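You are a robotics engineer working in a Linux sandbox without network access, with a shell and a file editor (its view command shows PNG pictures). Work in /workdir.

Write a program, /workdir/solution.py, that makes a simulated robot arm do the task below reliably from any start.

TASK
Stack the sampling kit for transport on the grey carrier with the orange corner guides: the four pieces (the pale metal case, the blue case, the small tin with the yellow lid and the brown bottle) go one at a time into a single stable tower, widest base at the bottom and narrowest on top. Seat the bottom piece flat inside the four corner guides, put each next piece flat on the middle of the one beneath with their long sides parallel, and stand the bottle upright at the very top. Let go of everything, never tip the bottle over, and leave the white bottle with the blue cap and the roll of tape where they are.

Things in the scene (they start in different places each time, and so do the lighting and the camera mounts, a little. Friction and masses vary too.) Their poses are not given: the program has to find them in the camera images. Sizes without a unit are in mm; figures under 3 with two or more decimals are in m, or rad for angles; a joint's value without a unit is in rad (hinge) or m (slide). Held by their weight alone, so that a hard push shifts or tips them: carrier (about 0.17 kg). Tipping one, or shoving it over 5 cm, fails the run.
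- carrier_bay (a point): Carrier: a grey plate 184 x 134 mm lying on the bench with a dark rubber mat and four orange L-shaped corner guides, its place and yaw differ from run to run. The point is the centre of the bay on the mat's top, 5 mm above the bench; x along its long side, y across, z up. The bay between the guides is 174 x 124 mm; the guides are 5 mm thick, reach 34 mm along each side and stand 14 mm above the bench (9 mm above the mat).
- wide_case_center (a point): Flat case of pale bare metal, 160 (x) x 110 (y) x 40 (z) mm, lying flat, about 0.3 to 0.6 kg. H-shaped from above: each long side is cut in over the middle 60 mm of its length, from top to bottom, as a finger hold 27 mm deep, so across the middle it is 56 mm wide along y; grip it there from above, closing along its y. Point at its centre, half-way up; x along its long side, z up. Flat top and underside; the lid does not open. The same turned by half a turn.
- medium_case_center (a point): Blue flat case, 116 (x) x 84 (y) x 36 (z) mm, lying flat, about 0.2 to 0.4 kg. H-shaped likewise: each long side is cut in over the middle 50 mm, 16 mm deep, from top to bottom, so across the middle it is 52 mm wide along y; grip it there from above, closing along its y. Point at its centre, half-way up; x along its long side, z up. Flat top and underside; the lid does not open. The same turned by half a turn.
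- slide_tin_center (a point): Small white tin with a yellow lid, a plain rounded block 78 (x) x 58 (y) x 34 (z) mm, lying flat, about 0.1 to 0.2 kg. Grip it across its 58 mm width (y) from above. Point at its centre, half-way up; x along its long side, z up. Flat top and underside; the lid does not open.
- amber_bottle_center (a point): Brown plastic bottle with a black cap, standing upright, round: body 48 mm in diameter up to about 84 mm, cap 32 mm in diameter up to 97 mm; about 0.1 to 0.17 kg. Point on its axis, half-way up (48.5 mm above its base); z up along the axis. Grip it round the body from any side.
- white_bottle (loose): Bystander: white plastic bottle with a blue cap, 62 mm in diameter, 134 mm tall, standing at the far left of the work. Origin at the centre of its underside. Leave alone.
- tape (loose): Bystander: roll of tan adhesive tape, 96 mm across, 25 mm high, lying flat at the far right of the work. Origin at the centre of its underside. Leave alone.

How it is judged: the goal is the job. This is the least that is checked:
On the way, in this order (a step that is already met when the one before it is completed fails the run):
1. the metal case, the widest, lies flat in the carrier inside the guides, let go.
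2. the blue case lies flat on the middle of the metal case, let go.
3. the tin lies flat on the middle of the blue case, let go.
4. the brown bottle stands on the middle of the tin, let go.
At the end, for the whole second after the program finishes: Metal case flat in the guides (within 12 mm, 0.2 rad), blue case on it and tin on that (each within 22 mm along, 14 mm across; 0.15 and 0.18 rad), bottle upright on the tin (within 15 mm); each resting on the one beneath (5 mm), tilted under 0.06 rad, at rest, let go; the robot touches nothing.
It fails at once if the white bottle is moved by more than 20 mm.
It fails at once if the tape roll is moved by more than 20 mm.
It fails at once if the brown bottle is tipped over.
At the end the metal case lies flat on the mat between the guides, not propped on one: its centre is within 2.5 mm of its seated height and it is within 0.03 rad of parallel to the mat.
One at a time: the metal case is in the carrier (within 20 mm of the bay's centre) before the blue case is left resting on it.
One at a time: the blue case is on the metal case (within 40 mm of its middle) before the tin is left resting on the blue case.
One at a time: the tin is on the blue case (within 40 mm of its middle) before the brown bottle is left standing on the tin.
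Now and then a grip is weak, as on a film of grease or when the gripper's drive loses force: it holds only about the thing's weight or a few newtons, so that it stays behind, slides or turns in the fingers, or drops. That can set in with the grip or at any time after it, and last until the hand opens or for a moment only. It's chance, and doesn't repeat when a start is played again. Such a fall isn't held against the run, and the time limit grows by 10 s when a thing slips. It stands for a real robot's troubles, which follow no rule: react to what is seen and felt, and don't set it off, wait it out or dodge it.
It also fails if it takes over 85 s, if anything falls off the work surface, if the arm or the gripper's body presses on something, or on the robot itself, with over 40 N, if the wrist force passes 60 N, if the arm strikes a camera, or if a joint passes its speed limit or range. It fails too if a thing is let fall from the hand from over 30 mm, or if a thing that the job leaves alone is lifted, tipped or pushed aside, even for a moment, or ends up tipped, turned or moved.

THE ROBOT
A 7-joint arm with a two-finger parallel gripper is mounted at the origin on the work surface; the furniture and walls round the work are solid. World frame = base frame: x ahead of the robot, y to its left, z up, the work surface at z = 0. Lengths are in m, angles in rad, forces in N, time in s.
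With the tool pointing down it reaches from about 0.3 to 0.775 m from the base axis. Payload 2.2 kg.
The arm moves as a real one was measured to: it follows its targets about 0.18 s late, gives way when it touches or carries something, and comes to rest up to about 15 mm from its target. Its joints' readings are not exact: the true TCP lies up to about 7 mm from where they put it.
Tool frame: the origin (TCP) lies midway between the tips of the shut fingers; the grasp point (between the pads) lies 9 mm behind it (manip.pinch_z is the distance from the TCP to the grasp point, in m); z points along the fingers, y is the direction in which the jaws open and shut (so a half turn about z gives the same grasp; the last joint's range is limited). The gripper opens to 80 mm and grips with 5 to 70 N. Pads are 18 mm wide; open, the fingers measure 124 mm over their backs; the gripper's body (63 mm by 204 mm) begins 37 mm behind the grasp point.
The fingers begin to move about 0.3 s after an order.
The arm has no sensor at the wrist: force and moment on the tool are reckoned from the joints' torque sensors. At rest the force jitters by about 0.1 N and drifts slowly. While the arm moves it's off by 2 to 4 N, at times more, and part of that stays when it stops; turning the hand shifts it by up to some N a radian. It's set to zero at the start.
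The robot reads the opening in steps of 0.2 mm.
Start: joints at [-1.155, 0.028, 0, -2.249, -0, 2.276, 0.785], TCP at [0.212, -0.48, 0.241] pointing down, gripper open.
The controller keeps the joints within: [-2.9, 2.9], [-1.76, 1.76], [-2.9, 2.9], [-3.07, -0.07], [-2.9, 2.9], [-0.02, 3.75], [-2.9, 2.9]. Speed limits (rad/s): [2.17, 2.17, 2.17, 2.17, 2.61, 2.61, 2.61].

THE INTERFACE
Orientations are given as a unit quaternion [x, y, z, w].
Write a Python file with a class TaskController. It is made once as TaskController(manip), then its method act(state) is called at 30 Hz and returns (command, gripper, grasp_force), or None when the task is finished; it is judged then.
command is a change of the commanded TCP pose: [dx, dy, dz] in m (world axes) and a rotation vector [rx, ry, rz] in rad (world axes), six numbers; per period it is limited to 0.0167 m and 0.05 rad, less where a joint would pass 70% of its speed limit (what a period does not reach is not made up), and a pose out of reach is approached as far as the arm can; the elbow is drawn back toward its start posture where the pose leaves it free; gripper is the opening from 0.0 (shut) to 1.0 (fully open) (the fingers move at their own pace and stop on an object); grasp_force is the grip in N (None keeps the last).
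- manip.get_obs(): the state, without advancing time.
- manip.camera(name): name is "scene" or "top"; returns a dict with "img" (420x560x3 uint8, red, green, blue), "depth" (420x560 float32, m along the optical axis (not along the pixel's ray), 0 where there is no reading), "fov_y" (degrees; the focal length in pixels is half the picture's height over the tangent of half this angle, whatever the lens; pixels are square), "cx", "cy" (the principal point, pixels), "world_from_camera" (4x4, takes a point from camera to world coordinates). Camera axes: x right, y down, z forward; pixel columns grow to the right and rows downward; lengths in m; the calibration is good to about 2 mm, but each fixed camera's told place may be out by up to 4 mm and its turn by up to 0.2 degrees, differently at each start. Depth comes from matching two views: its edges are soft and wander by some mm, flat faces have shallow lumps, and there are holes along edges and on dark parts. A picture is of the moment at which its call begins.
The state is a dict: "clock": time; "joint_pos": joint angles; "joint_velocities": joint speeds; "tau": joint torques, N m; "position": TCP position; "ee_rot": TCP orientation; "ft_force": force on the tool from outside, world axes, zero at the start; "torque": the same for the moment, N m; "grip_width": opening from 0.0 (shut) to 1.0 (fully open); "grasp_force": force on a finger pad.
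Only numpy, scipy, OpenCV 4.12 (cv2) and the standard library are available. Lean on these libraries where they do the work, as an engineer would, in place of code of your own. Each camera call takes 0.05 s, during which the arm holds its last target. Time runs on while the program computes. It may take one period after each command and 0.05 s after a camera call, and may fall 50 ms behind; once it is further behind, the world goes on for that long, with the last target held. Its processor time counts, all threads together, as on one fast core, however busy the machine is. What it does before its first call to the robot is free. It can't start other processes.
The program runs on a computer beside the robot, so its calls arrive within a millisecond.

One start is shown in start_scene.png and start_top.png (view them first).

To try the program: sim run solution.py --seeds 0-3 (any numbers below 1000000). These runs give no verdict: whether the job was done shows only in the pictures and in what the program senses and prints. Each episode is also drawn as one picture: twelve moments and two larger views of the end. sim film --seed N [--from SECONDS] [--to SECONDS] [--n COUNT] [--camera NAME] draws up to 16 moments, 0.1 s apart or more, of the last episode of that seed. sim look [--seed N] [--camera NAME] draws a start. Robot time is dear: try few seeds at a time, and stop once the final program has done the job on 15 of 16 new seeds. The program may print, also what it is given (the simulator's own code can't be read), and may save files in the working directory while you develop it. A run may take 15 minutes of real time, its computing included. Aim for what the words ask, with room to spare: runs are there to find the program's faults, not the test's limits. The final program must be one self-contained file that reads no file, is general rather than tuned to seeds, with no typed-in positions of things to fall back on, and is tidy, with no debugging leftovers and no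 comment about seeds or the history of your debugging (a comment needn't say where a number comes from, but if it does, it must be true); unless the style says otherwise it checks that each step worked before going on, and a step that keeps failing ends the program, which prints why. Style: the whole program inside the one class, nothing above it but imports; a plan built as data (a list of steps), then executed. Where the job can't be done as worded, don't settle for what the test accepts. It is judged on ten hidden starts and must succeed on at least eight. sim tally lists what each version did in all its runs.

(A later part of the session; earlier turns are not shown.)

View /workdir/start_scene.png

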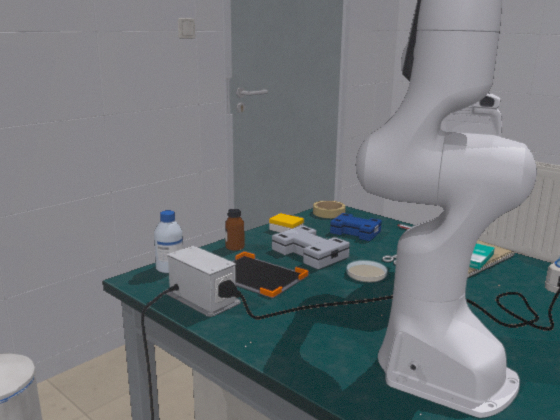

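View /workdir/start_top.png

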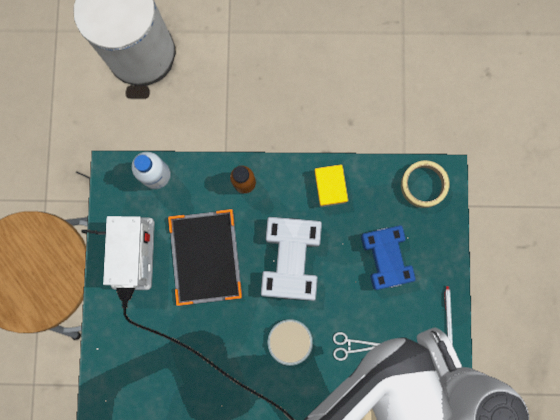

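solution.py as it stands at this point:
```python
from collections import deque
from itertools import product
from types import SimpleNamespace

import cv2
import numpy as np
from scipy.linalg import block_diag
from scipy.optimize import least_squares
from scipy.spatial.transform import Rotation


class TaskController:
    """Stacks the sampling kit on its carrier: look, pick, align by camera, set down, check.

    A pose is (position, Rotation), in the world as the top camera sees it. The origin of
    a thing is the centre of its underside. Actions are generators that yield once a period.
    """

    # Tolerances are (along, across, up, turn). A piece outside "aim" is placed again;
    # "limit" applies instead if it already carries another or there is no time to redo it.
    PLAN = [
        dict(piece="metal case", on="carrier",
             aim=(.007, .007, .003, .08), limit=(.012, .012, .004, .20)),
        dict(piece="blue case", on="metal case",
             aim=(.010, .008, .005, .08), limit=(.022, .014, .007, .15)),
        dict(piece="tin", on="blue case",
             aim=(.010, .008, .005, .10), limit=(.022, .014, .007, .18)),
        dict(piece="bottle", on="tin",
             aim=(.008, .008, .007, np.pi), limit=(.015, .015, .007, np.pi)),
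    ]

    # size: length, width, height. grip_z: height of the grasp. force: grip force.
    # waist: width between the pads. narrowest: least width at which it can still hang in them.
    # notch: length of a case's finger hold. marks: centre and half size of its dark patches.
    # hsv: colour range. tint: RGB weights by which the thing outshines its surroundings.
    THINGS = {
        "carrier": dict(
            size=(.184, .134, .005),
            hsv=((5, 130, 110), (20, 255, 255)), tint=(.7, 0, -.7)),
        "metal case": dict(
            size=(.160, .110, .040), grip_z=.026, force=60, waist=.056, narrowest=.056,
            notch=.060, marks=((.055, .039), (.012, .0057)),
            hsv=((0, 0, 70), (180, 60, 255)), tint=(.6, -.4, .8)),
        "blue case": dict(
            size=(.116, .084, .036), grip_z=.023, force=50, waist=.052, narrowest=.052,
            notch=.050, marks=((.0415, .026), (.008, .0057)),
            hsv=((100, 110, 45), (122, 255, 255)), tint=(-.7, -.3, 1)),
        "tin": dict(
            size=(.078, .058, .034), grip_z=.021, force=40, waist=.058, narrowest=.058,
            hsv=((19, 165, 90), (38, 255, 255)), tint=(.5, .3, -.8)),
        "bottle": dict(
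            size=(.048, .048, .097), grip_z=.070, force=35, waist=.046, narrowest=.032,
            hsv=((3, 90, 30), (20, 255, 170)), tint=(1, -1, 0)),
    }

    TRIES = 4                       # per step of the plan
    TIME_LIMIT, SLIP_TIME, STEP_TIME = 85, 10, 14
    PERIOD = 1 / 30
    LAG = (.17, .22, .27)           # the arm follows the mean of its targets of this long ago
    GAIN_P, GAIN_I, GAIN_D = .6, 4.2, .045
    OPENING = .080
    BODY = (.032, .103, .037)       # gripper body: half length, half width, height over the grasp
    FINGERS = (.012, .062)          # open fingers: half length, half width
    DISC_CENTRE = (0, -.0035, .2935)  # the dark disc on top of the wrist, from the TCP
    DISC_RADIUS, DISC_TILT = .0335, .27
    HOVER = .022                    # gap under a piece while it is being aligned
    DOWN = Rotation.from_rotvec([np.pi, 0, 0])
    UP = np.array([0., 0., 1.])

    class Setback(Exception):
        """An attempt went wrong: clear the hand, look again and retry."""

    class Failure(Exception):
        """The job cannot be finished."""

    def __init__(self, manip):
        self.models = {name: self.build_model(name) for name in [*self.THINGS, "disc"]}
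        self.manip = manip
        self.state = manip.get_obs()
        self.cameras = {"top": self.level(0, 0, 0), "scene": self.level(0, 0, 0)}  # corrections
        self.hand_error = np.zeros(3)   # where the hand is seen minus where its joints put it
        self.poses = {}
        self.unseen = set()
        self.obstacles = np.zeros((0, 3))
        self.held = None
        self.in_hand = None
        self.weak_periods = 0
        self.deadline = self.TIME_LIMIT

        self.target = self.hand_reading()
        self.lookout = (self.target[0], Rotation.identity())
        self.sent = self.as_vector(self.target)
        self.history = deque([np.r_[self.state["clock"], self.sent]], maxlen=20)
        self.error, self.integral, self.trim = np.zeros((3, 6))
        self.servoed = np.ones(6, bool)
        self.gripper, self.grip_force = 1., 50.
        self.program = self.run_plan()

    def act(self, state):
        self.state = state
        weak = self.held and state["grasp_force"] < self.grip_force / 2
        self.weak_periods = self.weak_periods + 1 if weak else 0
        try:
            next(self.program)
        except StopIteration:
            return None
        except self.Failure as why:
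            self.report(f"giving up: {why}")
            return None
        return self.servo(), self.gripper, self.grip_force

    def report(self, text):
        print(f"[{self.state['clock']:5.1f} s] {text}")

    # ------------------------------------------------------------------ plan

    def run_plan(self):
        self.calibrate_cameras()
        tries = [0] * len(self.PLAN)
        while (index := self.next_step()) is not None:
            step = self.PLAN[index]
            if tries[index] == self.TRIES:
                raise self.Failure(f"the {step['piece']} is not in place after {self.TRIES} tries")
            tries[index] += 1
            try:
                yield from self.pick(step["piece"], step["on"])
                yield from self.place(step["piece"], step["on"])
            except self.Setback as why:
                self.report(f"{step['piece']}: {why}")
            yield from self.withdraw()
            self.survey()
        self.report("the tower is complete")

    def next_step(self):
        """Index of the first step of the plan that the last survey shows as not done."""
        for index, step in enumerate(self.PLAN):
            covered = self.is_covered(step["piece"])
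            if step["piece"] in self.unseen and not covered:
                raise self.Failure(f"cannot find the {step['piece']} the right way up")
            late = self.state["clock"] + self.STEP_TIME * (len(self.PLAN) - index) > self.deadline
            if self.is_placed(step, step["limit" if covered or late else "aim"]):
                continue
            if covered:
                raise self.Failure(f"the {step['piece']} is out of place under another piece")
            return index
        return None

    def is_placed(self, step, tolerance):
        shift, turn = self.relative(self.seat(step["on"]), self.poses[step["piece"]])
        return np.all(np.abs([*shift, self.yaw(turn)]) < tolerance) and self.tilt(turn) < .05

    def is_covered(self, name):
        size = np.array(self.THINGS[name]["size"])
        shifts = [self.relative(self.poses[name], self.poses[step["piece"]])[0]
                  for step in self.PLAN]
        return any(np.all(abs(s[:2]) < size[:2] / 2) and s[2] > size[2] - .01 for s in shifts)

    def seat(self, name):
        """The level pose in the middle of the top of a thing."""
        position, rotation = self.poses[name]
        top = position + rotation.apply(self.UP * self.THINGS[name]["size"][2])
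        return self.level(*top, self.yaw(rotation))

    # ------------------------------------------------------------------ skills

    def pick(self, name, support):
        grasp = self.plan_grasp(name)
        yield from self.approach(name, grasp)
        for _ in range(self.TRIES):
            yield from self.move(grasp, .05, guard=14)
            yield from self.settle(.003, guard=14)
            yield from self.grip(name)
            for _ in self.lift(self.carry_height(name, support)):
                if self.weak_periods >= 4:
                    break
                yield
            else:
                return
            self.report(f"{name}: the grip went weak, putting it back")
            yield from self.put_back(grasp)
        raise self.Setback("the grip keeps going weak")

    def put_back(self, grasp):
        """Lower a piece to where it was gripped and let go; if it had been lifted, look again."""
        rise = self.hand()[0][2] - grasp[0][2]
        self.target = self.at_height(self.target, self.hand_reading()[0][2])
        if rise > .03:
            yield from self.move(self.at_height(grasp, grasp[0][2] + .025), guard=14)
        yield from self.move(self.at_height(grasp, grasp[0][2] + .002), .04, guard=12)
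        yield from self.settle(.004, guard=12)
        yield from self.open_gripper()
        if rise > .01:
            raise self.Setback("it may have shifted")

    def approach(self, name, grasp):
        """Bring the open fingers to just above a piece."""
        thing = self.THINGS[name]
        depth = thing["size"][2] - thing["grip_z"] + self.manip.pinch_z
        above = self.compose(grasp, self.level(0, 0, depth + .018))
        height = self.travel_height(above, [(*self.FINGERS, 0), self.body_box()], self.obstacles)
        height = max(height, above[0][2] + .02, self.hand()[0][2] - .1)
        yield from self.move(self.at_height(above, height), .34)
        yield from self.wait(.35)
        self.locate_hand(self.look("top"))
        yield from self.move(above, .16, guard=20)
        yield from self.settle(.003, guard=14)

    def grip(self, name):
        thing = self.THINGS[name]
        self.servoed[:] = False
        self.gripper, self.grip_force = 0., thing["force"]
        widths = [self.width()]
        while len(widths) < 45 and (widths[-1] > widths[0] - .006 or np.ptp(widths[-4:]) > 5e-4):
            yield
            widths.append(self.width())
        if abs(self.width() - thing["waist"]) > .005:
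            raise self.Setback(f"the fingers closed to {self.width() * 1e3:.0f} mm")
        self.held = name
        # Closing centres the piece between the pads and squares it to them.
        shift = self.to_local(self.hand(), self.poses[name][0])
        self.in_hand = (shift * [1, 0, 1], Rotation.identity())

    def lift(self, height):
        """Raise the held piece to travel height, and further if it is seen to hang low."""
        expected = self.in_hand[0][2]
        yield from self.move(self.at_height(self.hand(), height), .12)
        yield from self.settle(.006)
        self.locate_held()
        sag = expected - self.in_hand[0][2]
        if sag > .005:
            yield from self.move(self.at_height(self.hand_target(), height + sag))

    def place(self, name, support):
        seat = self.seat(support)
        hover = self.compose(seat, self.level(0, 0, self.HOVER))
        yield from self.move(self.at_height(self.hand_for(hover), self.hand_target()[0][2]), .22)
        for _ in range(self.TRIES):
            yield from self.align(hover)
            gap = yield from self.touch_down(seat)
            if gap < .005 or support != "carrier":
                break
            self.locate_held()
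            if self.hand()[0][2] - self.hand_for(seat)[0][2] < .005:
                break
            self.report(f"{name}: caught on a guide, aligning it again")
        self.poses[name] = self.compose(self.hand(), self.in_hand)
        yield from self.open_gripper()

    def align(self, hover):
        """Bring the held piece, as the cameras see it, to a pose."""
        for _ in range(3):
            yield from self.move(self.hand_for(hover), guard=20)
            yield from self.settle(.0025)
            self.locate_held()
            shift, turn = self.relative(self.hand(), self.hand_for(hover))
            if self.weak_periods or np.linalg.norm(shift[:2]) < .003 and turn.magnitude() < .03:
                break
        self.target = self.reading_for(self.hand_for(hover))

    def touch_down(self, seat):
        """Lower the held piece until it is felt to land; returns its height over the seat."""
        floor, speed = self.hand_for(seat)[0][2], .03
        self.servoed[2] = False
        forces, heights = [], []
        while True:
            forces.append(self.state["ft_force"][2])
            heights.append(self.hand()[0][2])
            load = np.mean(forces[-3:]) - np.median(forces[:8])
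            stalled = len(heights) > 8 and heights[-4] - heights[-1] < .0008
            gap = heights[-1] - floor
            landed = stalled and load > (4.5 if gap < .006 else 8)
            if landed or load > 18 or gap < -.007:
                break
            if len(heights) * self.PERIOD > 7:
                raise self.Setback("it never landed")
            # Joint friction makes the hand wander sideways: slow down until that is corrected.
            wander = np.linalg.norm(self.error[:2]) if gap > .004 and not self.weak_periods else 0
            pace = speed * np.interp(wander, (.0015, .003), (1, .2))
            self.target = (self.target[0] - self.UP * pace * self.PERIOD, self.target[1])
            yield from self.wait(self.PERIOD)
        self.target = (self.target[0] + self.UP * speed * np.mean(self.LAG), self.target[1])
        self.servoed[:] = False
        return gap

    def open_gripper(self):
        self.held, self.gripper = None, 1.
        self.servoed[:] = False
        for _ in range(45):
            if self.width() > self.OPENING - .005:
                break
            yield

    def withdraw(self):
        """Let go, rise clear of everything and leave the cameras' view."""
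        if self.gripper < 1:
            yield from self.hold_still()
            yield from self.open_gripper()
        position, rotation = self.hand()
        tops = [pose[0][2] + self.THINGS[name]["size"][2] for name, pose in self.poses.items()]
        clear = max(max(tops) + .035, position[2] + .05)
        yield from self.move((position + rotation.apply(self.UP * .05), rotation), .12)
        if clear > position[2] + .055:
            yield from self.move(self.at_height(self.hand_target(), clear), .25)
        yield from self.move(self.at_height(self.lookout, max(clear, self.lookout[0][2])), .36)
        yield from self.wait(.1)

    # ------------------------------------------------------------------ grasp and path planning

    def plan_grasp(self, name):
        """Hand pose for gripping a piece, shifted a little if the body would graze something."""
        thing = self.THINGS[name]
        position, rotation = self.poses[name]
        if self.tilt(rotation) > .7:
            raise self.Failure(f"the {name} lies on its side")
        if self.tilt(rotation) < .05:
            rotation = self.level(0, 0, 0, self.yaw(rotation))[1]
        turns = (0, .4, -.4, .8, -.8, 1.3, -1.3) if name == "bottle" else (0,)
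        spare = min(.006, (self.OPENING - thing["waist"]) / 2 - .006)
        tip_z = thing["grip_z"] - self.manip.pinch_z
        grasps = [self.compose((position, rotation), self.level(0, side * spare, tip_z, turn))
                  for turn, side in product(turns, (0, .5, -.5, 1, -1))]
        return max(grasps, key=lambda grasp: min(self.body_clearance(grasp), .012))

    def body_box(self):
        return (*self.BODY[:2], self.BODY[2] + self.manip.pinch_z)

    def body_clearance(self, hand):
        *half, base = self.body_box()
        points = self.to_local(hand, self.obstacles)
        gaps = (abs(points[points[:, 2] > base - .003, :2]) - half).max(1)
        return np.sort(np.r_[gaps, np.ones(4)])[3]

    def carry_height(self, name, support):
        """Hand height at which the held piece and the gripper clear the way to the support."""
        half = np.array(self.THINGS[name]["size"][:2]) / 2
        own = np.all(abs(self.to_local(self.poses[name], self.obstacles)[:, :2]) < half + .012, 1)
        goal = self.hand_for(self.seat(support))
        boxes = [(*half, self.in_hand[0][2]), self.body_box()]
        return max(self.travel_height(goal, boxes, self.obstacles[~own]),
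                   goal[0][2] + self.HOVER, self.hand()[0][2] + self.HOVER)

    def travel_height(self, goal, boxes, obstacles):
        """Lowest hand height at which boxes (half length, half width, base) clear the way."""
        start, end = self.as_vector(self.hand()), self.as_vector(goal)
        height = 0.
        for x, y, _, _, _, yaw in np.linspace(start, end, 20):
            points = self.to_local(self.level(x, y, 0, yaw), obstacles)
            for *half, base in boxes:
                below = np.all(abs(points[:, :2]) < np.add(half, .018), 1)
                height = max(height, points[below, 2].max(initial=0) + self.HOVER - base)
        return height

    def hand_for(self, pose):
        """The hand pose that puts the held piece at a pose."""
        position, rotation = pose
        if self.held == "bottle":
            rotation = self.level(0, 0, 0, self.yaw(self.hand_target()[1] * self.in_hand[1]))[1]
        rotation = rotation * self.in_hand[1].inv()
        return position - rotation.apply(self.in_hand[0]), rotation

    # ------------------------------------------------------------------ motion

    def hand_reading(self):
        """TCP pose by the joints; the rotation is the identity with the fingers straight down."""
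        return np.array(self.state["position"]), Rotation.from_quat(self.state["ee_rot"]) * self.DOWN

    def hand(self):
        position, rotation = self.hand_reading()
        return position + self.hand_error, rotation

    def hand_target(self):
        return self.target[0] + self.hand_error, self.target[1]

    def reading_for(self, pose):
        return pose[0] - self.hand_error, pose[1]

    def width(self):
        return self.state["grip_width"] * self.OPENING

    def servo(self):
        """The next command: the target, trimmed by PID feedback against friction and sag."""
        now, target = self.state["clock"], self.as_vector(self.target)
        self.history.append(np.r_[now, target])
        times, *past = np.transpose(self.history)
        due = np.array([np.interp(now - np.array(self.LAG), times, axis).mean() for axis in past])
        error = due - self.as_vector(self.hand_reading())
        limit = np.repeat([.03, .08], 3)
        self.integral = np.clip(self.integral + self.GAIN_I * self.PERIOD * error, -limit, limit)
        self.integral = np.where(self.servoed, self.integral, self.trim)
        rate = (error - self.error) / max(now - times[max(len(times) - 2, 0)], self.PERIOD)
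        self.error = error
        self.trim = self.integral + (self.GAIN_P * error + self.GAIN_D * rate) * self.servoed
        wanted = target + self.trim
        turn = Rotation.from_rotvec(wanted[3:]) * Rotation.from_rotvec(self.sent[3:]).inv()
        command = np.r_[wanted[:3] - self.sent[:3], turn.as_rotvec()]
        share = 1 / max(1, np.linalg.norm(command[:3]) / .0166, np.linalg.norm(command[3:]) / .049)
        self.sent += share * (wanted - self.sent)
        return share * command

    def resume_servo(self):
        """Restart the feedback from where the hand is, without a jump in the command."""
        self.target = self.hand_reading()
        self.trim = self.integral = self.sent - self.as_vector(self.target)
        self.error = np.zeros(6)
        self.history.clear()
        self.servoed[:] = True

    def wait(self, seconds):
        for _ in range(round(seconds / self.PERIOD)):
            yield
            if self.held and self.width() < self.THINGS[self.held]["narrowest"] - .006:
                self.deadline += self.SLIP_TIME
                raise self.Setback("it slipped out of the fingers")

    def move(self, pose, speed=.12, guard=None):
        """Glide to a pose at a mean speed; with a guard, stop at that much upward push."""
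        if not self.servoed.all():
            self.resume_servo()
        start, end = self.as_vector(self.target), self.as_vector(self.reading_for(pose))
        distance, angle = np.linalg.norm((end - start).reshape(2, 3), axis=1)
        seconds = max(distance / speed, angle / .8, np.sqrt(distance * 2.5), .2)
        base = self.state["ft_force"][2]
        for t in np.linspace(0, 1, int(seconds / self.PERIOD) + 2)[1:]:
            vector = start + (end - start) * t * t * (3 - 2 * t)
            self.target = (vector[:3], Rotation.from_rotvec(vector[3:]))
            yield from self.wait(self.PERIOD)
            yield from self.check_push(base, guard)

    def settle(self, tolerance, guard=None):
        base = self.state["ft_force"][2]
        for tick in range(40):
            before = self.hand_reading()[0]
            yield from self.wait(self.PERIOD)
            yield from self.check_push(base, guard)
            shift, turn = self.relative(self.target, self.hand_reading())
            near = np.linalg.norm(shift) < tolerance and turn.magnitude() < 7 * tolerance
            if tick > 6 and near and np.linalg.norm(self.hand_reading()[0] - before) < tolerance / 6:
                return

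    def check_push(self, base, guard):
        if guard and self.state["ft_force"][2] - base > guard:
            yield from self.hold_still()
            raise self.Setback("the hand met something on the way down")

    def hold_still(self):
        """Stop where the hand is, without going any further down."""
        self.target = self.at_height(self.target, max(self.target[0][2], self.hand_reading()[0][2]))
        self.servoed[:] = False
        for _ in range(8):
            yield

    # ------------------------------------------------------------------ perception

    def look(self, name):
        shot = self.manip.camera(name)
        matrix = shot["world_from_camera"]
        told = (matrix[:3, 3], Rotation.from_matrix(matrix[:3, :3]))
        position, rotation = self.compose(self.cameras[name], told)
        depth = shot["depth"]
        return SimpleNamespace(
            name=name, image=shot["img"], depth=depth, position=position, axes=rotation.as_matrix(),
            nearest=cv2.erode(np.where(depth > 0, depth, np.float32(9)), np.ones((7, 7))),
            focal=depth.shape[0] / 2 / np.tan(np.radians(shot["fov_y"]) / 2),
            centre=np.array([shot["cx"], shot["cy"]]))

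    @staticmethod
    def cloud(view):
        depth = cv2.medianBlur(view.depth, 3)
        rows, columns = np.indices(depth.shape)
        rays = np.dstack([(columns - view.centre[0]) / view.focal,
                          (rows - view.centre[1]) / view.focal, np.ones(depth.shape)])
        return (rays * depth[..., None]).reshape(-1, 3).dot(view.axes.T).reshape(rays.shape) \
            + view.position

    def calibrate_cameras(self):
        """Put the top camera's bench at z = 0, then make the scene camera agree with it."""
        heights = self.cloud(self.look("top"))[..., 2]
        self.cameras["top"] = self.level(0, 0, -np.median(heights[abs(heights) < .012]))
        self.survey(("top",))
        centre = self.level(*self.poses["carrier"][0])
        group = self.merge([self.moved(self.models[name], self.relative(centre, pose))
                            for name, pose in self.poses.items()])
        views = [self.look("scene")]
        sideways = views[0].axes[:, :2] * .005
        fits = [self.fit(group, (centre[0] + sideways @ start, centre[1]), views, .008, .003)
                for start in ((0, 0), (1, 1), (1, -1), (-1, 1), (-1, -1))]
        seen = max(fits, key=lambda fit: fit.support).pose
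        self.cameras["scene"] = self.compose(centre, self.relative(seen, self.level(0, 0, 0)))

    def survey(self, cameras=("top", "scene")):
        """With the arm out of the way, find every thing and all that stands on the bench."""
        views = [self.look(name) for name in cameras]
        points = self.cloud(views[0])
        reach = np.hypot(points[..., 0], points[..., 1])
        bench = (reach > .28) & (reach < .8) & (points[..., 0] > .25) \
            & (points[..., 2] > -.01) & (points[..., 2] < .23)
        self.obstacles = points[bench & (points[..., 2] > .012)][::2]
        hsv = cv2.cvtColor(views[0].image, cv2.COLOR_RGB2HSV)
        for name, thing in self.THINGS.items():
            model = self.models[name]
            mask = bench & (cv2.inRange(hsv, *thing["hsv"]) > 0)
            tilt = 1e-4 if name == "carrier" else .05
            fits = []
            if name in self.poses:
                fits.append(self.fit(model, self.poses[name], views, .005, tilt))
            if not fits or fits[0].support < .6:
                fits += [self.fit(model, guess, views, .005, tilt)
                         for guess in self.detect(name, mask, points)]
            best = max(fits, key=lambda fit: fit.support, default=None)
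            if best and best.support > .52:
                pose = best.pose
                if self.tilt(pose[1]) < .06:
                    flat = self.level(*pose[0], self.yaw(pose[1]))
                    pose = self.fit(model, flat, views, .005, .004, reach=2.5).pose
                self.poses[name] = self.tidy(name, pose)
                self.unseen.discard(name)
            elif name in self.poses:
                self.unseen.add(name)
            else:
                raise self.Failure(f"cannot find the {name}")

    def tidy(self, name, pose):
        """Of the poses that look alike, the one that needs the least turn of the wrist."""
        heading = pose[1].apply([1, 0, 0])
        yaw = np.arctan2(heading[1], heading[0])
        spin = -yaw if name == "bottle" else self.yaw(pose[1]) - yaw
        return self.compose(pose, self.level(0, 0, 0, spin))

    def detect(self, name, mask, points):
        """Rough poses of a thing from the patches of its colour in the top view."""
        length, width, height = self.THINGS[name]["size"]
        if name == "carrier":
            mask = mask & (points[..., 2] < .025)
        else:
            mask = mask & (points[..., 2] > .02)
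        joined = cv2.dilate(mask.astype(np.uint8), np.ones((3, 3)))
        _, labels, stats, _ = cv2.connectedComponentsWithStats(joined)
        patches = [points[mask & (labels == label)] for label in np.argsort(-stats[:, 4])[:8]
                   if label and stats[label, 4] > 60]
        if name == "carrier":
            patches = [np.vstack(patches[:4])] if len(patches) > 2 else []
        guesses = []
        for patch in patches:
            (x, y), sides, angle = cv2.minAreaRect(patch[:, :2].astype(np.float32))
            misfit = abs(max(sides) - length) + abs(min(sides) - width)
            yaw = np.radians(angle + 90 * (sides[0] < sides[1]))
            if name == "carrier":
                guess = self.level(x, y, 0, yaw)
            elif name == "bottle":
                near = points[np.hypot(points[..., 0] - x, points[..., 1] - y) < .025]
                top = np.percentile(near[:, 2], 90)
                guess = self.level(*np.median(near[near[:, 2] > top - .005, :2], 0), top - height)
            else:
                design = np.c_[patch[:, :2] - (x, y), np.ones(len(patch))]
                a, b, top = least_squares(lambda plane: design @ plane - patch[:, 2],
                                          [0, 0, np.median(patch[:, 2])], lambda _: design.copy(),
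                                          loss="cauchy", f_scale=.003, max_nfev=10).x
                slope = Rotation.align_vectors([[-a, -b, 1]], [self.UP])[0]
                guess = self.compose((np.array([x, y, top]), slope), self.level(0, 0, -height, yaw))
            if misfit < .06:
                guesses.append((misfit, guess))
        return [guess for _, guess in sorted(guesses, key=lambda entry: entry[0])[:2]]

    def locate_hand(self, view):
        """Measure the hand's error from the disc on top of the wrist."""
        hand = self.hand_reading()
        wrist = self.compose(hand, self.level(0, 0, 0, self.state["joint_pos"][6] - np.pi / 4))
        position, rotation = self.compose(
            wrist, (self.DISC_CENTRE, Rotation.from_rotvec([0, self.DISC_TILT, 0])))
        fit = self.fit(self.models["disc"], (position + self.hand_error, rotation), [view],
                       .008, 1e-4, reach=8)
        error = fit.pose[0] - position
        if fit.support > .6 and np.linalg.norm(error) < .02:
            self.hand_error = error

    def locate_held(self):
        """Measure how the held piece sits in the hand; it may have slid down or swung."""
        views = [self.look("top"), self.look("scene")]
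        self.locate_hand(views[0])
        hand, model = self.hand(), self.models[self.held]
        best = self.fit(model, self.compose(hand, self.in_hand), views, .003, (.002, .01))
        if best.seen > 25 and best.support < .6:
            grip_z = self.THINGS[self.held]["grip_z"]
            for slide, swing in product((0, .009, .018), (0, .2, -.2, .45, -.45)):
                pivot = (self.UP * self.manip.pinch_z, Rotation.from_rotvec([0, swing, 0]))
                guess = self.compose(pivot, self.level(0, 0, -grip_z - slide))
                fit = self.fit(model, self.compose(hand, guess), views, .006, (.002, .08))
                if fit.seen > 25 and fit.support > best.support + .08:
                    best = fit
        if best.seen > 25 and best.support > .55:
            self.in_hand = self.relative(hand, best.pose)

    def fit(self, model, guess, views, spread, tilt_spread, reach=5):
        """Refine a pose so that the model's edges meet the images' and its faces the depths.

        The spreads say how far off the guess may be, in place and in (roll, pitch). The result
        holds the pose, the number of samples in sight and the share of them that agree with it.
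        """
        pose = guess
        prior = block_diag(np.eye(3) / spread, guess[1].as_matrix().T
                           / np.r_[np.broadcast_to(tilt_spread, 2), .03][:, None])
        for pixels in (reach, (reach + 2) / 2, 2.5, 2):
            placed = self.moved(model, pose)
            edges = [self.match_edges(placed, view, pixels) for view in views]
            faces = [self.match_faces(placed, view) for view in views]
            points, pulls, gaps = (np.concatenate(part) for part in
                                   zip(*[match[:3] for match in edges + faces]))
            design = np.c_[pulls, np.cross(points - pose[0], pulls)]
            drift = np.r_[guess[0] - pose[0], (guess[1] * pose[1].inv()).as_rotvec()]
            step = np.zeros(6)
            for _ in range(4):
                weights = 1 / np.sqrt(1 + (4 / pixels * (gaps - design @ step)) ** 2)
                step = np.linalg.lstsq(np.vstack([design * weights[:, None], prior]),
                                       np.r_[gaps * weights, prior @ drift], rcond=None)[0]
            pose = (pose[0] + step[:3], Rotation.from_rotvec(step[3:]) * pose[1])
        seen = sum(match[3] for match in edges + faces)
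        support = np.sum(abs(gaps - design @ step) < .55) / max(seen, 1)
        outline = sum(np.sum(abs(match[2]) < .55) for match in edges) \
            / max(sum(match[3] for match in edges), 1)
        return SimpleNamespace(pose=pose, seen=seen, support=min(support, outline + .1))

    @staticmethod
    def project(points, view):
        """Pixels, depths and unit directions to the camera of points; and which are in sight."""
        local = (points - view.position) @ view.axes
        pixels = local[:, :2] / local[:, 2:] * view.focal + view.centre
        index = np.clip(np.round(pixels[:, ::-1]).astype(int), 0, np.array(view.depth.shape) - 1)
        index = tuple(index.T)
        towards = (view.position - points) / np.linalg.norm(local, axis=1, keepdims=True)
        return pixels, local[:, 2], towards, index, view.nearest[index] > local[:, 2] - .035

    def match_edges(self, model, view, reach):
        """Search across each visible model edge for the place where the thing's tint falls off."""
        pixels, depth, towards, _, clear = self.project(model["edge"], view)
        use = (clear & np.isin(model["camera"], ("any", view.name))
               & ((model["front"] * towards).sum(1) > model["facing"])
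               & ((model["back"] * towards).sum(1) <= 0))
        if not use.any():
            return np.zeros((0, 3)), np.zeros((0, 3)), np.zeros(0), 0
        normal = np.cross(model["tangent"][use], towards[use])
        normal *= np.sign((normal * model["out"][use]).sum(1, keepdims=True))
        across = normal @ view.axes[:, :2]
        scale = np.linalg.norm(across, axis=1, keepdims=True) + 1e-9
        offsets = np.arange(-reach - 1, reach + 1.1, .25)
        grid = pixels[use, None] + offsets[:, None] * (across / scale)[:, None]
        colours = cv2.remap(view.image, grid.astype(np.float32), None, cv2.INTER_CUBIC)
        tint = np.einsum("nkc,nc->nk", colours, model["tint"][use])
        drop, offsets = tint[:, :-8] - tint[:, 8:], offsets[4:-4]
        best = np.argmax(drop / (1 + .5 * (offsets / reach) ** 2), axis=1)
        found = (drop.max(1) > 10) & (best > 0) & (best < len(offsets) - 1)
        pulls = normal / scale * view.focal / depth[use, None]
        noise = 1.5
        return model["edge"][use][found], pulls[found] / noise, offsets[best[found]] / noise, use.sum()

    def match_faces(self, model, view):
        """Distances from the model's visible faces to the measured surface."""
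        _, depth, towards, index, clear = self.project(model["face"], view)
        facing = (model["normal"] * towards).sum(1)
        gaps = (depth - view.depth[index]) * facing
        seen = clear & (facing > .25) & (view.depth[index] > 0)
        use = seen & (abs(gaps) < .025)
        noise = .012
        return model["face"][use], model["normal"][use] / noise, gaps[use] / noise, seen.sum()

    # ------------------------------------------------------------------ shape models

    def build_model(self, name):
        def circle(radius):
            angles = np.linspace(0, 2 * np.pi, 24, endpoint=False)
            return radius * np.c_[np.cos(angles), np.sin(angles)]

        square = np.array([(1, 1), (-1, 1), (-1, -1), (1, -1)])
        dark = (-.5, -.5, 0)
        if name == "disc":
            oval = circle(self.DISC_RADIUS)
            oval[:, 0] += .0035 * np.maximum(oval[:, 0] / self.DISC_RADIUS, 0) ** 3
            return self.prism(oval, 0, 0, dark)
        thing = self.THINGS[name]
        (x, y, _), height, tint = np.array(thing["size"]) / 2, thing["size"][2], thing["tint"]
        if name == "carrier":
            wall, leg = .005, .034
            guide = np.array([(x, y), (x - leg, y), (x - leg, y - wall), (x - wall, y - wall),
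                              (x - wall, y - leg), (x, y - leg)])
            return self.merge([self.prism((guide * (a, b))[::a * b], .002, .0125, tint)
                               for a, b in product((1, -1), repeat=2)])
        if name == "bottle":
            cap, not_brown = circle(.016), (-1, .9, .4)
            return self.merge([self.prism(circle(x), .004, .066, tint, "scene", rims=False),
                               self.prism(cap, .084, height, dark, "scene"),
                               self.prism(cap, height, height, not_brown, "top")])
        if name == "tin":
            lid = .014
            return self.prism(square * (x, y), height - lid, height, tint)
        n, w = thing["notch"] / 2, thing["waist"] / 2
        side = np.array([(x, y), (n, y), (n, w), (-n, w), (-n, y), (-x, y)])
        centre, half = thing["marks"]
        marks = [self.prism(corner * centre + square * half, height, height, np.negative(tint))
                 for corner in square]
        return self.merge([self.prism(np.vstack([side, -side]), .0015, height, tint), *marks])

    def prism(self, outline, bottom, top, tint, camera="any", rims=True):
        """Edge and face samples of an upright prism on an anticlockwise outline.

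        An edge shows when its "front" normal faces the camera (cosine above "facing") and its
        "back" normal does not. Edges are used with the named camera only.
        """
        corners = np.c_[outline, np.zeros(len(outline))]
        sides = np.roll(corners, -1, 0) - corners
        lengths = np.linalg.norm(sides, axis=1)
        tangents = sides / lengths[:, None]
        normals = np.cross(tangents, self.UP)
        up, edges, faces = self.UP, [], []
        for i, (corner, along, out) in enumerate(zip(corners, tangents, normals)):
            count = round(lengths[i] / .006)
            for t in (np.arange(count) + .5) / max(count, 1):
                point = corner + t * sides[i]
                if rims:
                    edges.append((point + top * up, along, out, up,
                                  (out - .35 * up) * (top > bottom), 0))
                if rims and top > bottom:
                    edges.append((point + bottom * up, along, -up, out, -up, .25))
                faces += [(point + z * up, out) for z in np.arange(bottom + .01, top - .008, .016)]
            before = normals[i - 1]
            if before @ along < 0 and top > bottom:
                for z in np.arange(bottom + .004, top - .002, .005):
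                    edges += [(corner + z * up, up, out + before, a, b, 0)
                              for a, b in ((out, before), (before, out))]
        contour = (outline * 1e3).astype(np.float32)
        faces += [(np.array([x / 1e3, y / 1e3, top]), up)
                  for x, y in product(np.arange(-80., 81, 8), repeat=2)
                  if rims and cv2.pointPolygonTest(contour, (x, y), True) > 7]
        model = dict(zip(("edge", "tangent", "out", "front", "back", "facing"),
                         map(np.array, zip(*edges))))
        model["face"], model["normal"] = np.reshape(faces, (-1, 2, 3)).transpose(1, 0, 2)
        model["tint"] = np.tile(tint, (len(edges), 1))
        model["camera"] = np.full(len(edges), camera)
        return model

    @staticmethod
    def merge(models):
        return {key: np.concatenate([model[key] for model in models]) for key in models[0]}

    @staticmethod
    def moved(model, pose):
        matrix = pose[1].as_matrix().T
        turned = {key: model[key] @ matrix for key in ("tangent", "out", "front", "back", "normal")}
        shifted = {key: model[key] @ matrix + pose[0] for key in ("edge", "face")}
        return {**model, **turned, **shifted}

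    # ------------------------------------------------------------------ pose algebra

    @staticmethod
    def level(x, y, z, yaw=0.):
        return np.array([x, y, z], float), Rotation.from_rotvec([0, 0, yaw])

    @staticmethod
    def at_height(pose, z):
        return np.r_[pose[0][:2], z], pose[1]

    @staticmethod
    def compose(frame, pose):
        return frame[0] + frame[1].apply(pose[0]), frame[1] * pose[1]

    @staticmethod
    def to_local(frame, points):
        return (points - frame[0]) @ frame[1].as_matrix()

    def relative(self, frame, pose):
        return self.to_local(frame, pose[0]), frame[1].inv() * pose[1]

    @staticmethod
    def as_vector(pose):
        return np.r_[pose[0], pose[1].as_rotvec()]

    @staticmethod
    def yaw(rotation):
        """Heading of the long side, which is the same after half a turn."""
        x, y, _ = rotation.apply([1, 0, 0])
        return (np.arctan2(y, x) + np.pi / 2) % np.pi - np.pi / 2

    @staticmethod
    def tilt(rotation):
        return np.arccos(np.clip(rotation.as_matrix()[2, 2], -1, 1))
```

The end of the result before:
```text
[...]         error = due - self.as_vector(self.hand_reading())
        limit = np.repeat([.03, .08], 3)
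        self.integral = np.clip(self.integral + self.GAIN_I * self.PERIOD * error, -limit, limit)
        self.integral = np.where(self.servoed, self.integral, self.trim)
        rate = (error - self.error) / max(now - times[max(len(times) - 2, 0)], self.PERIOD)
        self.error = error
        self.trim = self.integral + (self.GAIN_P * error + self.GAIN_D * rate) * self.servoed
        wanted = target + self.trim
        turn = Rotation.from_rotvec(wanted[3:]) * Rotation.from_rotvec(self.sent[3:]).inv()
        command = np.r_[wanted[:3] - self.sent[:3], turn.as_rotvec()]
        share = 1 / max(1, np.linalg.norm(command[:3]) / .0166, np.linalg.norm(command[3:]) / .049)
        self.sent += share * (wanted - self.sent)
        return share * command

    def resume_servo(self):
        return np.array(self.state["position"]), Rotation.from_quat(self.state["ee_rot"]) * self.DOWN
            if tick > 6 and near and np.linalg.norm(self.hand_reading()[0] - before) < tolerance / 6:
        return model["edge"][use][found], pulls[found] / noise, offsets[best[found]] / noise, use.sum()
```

```bash
cd /workdir; rm exp/d_*; cat > p7.py <<'E'
s=open('solution.py').read()
def rep(a,b,n=1):
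    global s
    assert s.count(a)==n,(s.count(a),a)
    s=s.replace(a,b)
rep('''        return np.array(self.state["position"]), Rotation.from_quat(self.state["ee_rot"]) * self.DOWN
''','''        rotation = Rotation.from_quat(self.state["ee_rot"]) * self.DOWN
        return np.array(self.state["position"]), rotation
''')
rep('''            if tick > 6 and near and np.linalg.norm(self.hand_reading()[0] - before) < tolerance / 6:
''','''            still = np.linalg.norm(self.hand_reading()[0] - before) < tolerance / 6
            if tick > 6 and near and still:
''')
rep('''        noise = 1.5
        return model["edge"][use][found], pulls[found] / noise, offsets[best[found]] / noise, use.sum()
''','''        return (model["edge"][use][found], pulls[found] / self.EDGE_NOISE,
                offsets[best[found]] / self.EDGE_NOISE, use.sum())
''')
rep('''        noise = .012
        return model["face"][use], model["normal"][use] / noise, gaps[use] / noise, seen.sum()
''','''        return (model["face"][use], model["normal"][use] / self.DEPTH_NOISE,
                gaps[use] / self.DEPTH_NOISE, seen.sum())
''')
rep('''    DOWN = Rot''','''    EDGE_NOISE, DEPTH_NOISE = 1.5, .012  # weight of a sample in a fit: pixels, metres
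    DOWN = Rot''')
rep('''    TIME_LIMIT, SLIP_TIME, STEP_TIME = 85, 10, 14
''','''    TIME_LIMIT, SLIP_TIME = 85, 10  # seconds allowed, and more for each slip
    STEP_TIME = 14                  # seconds to reckon for a step
''')
rep('''        """Search across each visible model edge for the place where the thing's tint falls off."""
''','''        """Search across each visible model edge for the place where the thing's tint falls off.

        Returns the matched points, the gradients and sizes of their gaps, and the number in sight.
        """
''')
rep('''faces to the measured surface."""''','''faces to the measured surface, as match_edges."""''')
rep('''    def pick(self, name, support):
''','''    def pick(self, name, support):
        """Grip a piece and lift it; if the grip goes weak, put it back and take hold again."""
''')
rep('''    def place(self, name, support):
''','''    def place(self, name, support):
        """Carry the held piece over its support, align it, set it down and let go."""
''')
rep('''    def body_clearance(self, hand):
''','''    def body_clearance(self, hand):
        """Sideways gap between the gripper's body and the obstacles, stray points aside."""
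''')
rep('''        self.report("the tower is complete")
''','''        offsets = [self.to_local(self.seat(step["on"]), self.poses[step["piece"]][0])
                   for step in self.PLAN]
        self.report("the tower is complete; off centre by " + ", ".join(
            f"{step['piece']} {np.hypot(*offset[:2]) * 1e3:.1f} mm"
            for step, offset in zip(self.PLAN, offsets)))
''')
open('solution.py','w').write(s)
E
python3 p7.py; awk 'length>100' solution.py; python3 off.py | tail -3; sim run solution.py --seeds 1000-1007
```

```text
   both-top blue case [ 0.1  0.1 -0.2] [ 0.6  0.9 -0.9]
   both-top tin [-0.1  0.   0.4] [ 0.5  0.6 -4.3]
   both-top bottle [ 0.2  0.3 -1.6] [ 0.3 -0.1  0. ]
seed 1000: ran (53.14 s, 0.06 s of it while the program computed)
  peaks (forces smoothed over 0.04 s; joint_speed as a share of its limit): {'wrist_N': 6.63, 'joint_speed': 0.44}
  printed:
    [ 30.0 s] tin: the grip went weak, putting it back
    [ 51.7 s] the tower is complete; off centre by metal case 2.2 mm, blue case 2.9 mm, tin 2.9 mm, bottle 3.0 mm
seed 1001: ran (47.4 s, 0.05 s of it while the program computed)
  peaks (forces smoothed over 0.04 s; joint_speed as a share of its limit): {'wrist_N': 7.14, 'joint_speed': 0.65}
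  printed:
    [ 46.0 s] the tower is complete; off centre by metal case 0.4 mm, blue case 1.7 mm, tin 2.5 mm, bottle 1.7 mm
seed 1002: ran (54.05 s)
  peaks (forces smoothed over 0.04 s; joint_speed as a share of its limit): {'wrist_N': 9.03, 'joint_speed': 0.47}
  printed:
    [ 52.6 s] the tower is complete; off centre by metal case 1.1 mm, blue case 2.0 mm, tin 1.0 mm, bottle 1.6 mm
seed 1003: ran (61.87 s)
  peaks (forces smoothed over 0.04 s; joint_speed as a share of its limit): {'wrist_N': 10.18, 'joint_speed': 0.55}
  printed:
    [ 31.0 s] tin: the grip went weak, putting it back
    [ 31.7 s] tin: the hand met something on the way down
    [ 60.5 s] the tower is complete; off centre by metal case 1.6 mm, blue case 1.9 mm, tin 1.6 mm, bottle 3.6 mm
seed 1004: ran (53.2 s, 0.05 s of it while the program computed)
  peaks (forces smoothed over 0.04 s; joint_speed as a share of its limit): {'wrist_N': 6.86, 'joint_speed': 0.53}
  printed:
    [ 51.8 s] the tower is complete; off centre by metal case 1.2 mm, blue case 2.4 mm, tin 1.5 mm, bottle 2.6 mm
seed 1005: ran (55.1 s, 0.05 s of it while the program computed)
  peaks (forces smoothed over 0.04 s; joint_speed as a share of its limit): {'wrist_N': 7.55, 'joint_speed': 0.55}
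  printed:
    [ 53.7 s] the tower is complete; off centre by metal case 0.9 mm, blue case 2.6 mm, tin 0.6 mm, bottle 2.7 mm
seed 1006: ran (52.02 s)
  peaks (forces smoothed over 0.04 s; joint_speed as a share of its limit): {'wrist_N': 9.27, 'joint_speed': 0.52}
  printed:
    [ 50.6 s] the tower is complete; off centre by metal case 0.6 mm, blue case 4.7 mm, tin 2.4 mm, bottle 5.5 mm
seed 1007: ran (53.72 s)
  peaks (forces smoothed over 0.04 s; joint_speed as a share of its limit): {'wrist_N': 9.95, 'joint_speed': 0.56}
  printed:
    [ 52.3 s] the tower is complete; off centre by metal case 1.5 mm, blue case 3.0 mm, tin 2.0 mm, bottle 3.2 mm
seed 1000 drawn, picture: /workdir/pics/film_39_1000.png
seed 1001 drawn, picture: /workdir/pics/film_39_1001.png
seed 1002 drawn, picture: /workdir/pics/film_39_1002.png
seed 1003 drawn, picture: /workdir/pics/film_39_1003.png
seed 1004 drawn, picture: /workdir/pics/film_39_1004.png
seed 1005 drawn, picture: /workdir/pics/film_39_1005.png
seed 1006 drawn, picture: /workdir/pics/film_39_1006.png
seed 1007 drawn, picture: /workdir/pics/film_39_1007.png
8 run
```

```bash
cd /workdir; sim run solution.py --seeds 1008-1015; sim film --seed 1003 --from 30.6 --to 33 --n 12
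```

```text
seed 1008: ran (55.57 s, 0.05 s of it while the program computed)
  peaks (forces smoothed over 0.04 s; joint_speed as a share of its limit): {'wrist_N': 9.73, 'joint_speed': 0.56}
  printed:
    [ 30.9 s] tin: the grip went weak, putting it back
    [ 54.2 s] the tower is complete; off centre by metal case 1.4 mm, blue case 2.9 mm, tin 2.0 mm, bottle 5.0 mm
seed 1009: ran (53.93 s, 0.11 s of it while the program computed)
  peaks (forces smoothed over 0.04 s; joint_speed as a share of its limit): {'wrist_N': 7.28, 'joint_speed': 0.59}
  printed:
    [ 52.5 s] the tower is complete; off centre by metal case 1.2 mm, blue case 2.3 mm, tin 1.3 mm, bottle 2.3 mm
seed 1010: ran (53.11 s, 0.06 s of it while the program computed)
  peaks (forces smoothed over 0.04 s; joint_speed as a share of its limit): {'wrist_N': 8.32, 'joint_speed': 0.43}
  printed:
    [ 51.7 s] the tower is complete; off centre by metal case 1.5 mm, blue case 1.9 mm, tin 0.6 mm, bottle 3.5 mm
seed 1011: ran (53.72 s)
  peaks (forces smoothed over 0.04 s; joint_speed as a share of its limit): {'wrist_N': 8.04, 'joint_speed': 0.54}
  printed:
    [ 52.3 s] the tower is complete; off centre by metal case 0.9 mm, blue case 4.0 mm, tin 1.9 mm, bottle 3.9 mm
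seed 1012: ran (51.62 s)
  peaks (forces smoothed over 0.04 s; joint_speed as a share of its limit): {'wrist_N': 13.04, 'joint_speed': 0.54}
  printed:
    [ 50.2 s] the tower is complete; off centre by metal case 0.6 mm, blue case 2.6 mm, tin 1.5 mm, bottle 3.1 mm
seed 1013: ran (47.93 s, 0.05 s of it while the program computed)
  peaks (forces smoothed over 0.04 s; joint_speed as a share of its limit): {'wrist_N': 8.1, 'joint_speed': 0.61}
  printed:
    [ 46.5 s] the tower is complete; off centre by metal case 1.1 mm, blue case 3.1 mm, tin 1.9 mm, bottle 4.9 mm
seed 1014: ran (55.28 s)
  peaks (forces smoothed over 0.04 s; joint_speed as a share of its limit): {'wrist_N': 12.16, 'joint_speed': 0.52}
  printed:
    [ 17.1 s] blue case: the grip went weak, putting it back
    [ 53.9 s] the tower is complete; off centre by metal case 0.5 mm, blue case 2.3 mm, tin 1.9 mm, bottle 3.6 mm
seed 1015: ran (50.95 s, 0.13 s of it while the program computed)
  peaks (forces smoothed over 0.04 s; joint_speed as a share of its limit): {'wrist_N': 9.0, 'joint_speed': 0.6}
  printed:
    [ 49.5 s] the tower is complete; off centre by metal case 0.3 mm, blue case 2.8 mm, tin 1.6 mm, bottle 4.8 mm
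seed 1008 drawn, picture: /workdir/pics/film_47_1008.png
seed 1009 drawn, picture: /workdir/pics/film_47_1009.png
seed 1010 drawn, picture: /workdir/pics/film_47_1010.png
seed 1011 drawn, picture: /workdir/pics/film_47_1011.png
seed 1012 drawn, picture: /workdir/pics/film_47_1012.png
seed 1013 drawn, picture: /workdir/pics/film_47_1013.png
seed 1014 drawn, picture: /workdir/pics/film_47_1014.png
seed 1015 drawn, picture: /workdir/pics/film_47_1015.png
8 run
picture: /workdir/pics/part_0_1003.png
```

```bash
cd /workdir; python3 - <<'E'
import cv2,glob,numpy as np
t=[];u=[]
for s in range(1000,1016):
    im=cv2.imread(glob.glob('pics/film_*_%d.png'%s)[0])[675:]
    t.append(np.vstack([im[125:350,70:510],im[130:330,670:1110]]))
cv2.imwrite('a.png',np.vstack([np.hstack(t[i:i+4]) for i in range(0,16,4)]))
E
sim tally
```

View /workdir/a.png

View /workdir/pics/part_0_1003.png

```text
version 1, cap.py: 8 runs, on seeds 0-7; peak wrist force 0 N, highest fall 0 mm, largest shift of a thing to be left alone 0 mm
version 2, e1.py: 2 runs, on seeds 1-2; peak wrist force 11 N, highest fall 1 mm, largest shift of a thing to be left alone 0 mm
version 3, dev.py: 4 runs, on seeds 0-3; peak wrist force 10 N, highest fall 0 mm, largest shift of a thing to be left alone 0 mm
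version 4, dev.py: 8 runs, on seeds 4-11; peak wrist force 9 N, highest fall 0 mm, largest shift of a thing to be left alone 0 mm
version 5, inj.py: 6 runs, on seeds 20-25; peak wrist force 29 N, highest fall 72 mm, largest shift of a thing to be left alone 0 mm
version 6, inj.py: 3 runs, on seeds 26-28; peak wrist force 12 N, highest fall 0 mm, largest shift of a thing to be left alone 0 mm
version 7, solution.py as it stands: 16 runs, on seeds 1000-1015; peak wrist force 13 N, highest fall 0 mm, largest shift of a thing to be left alone 0 mm
```

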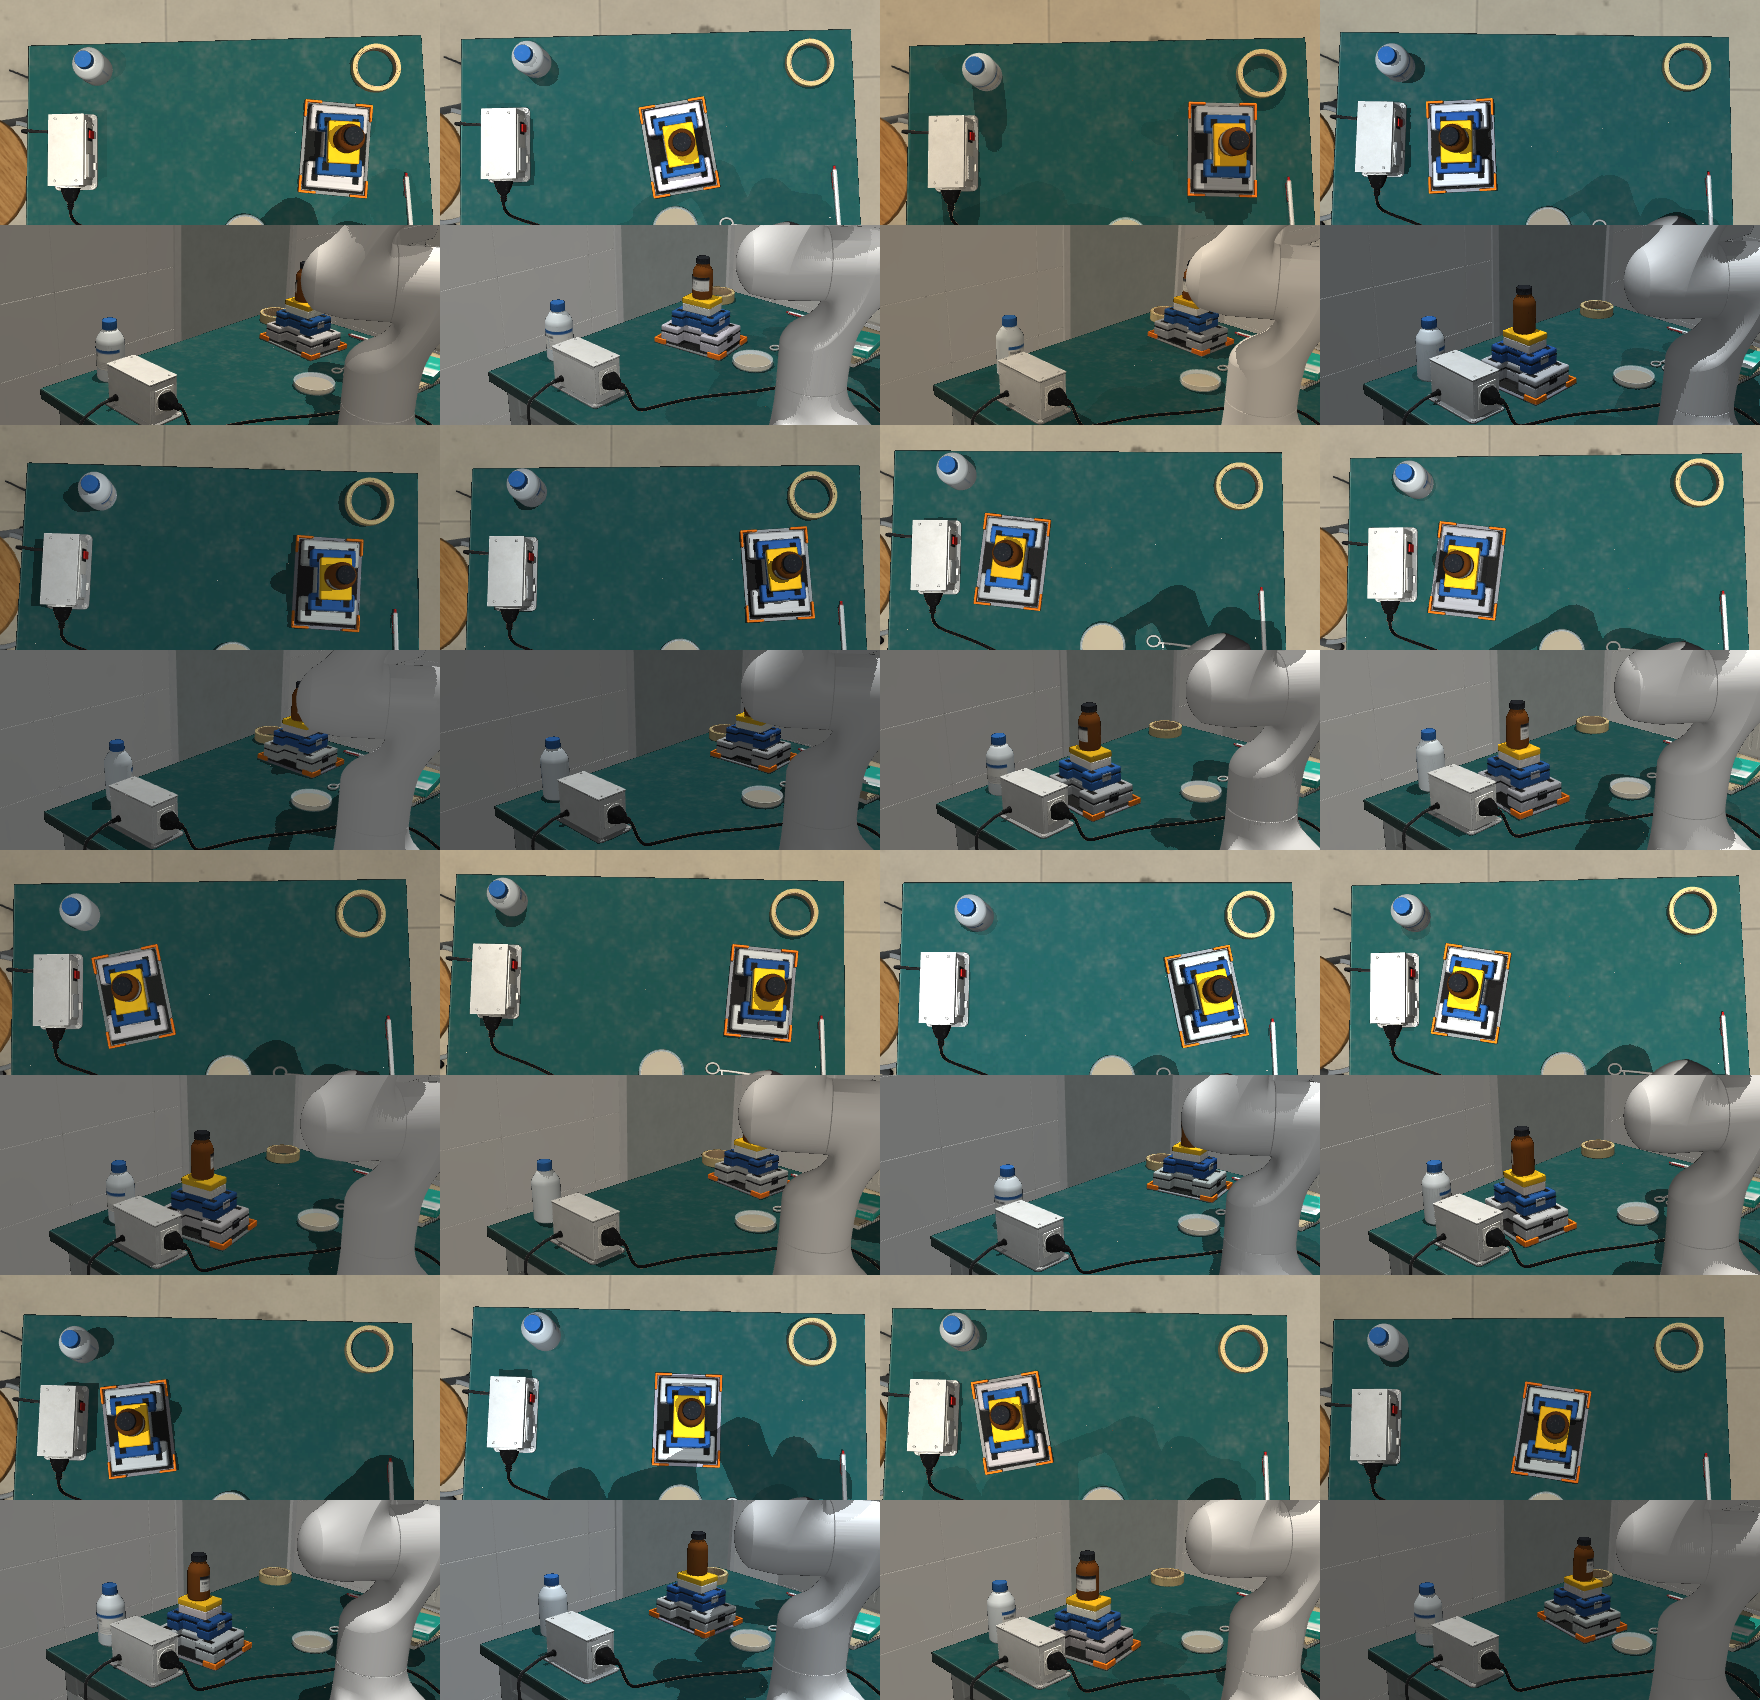

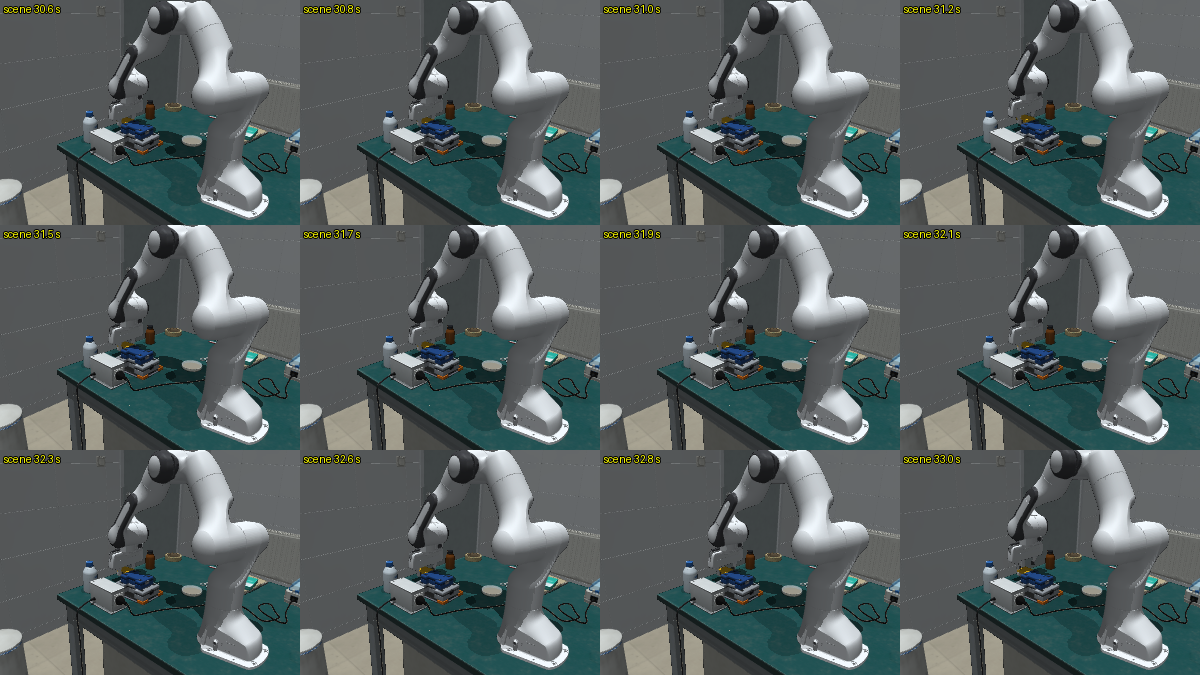

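```bash
cd /workdir; rm -rf exp data __pycache__ a.png b.png c.png r[123].txt p[1-7].py cap.py v.py m.py e1.py rec.py w.py d.py id.py id2.py off*.py ortho.py dev.py inj.py; ls; head -14 solution.py; wc -l solution.py
```

```text
lg.py
pics
solution.py
start_scene.png
start_top.png
from collections import deque
from itertools import product
from types import SimpleNamespace

import cv2
import numpy as np
from scipy.linalg import block_diag
from scipy.optimize import least_squares
from scipy.spatial.transform import Rotation


class TaskController:
    """Stacks the sampling kit on its carrier: look, pick, align by camera, set down, check.

797 solution.py
```

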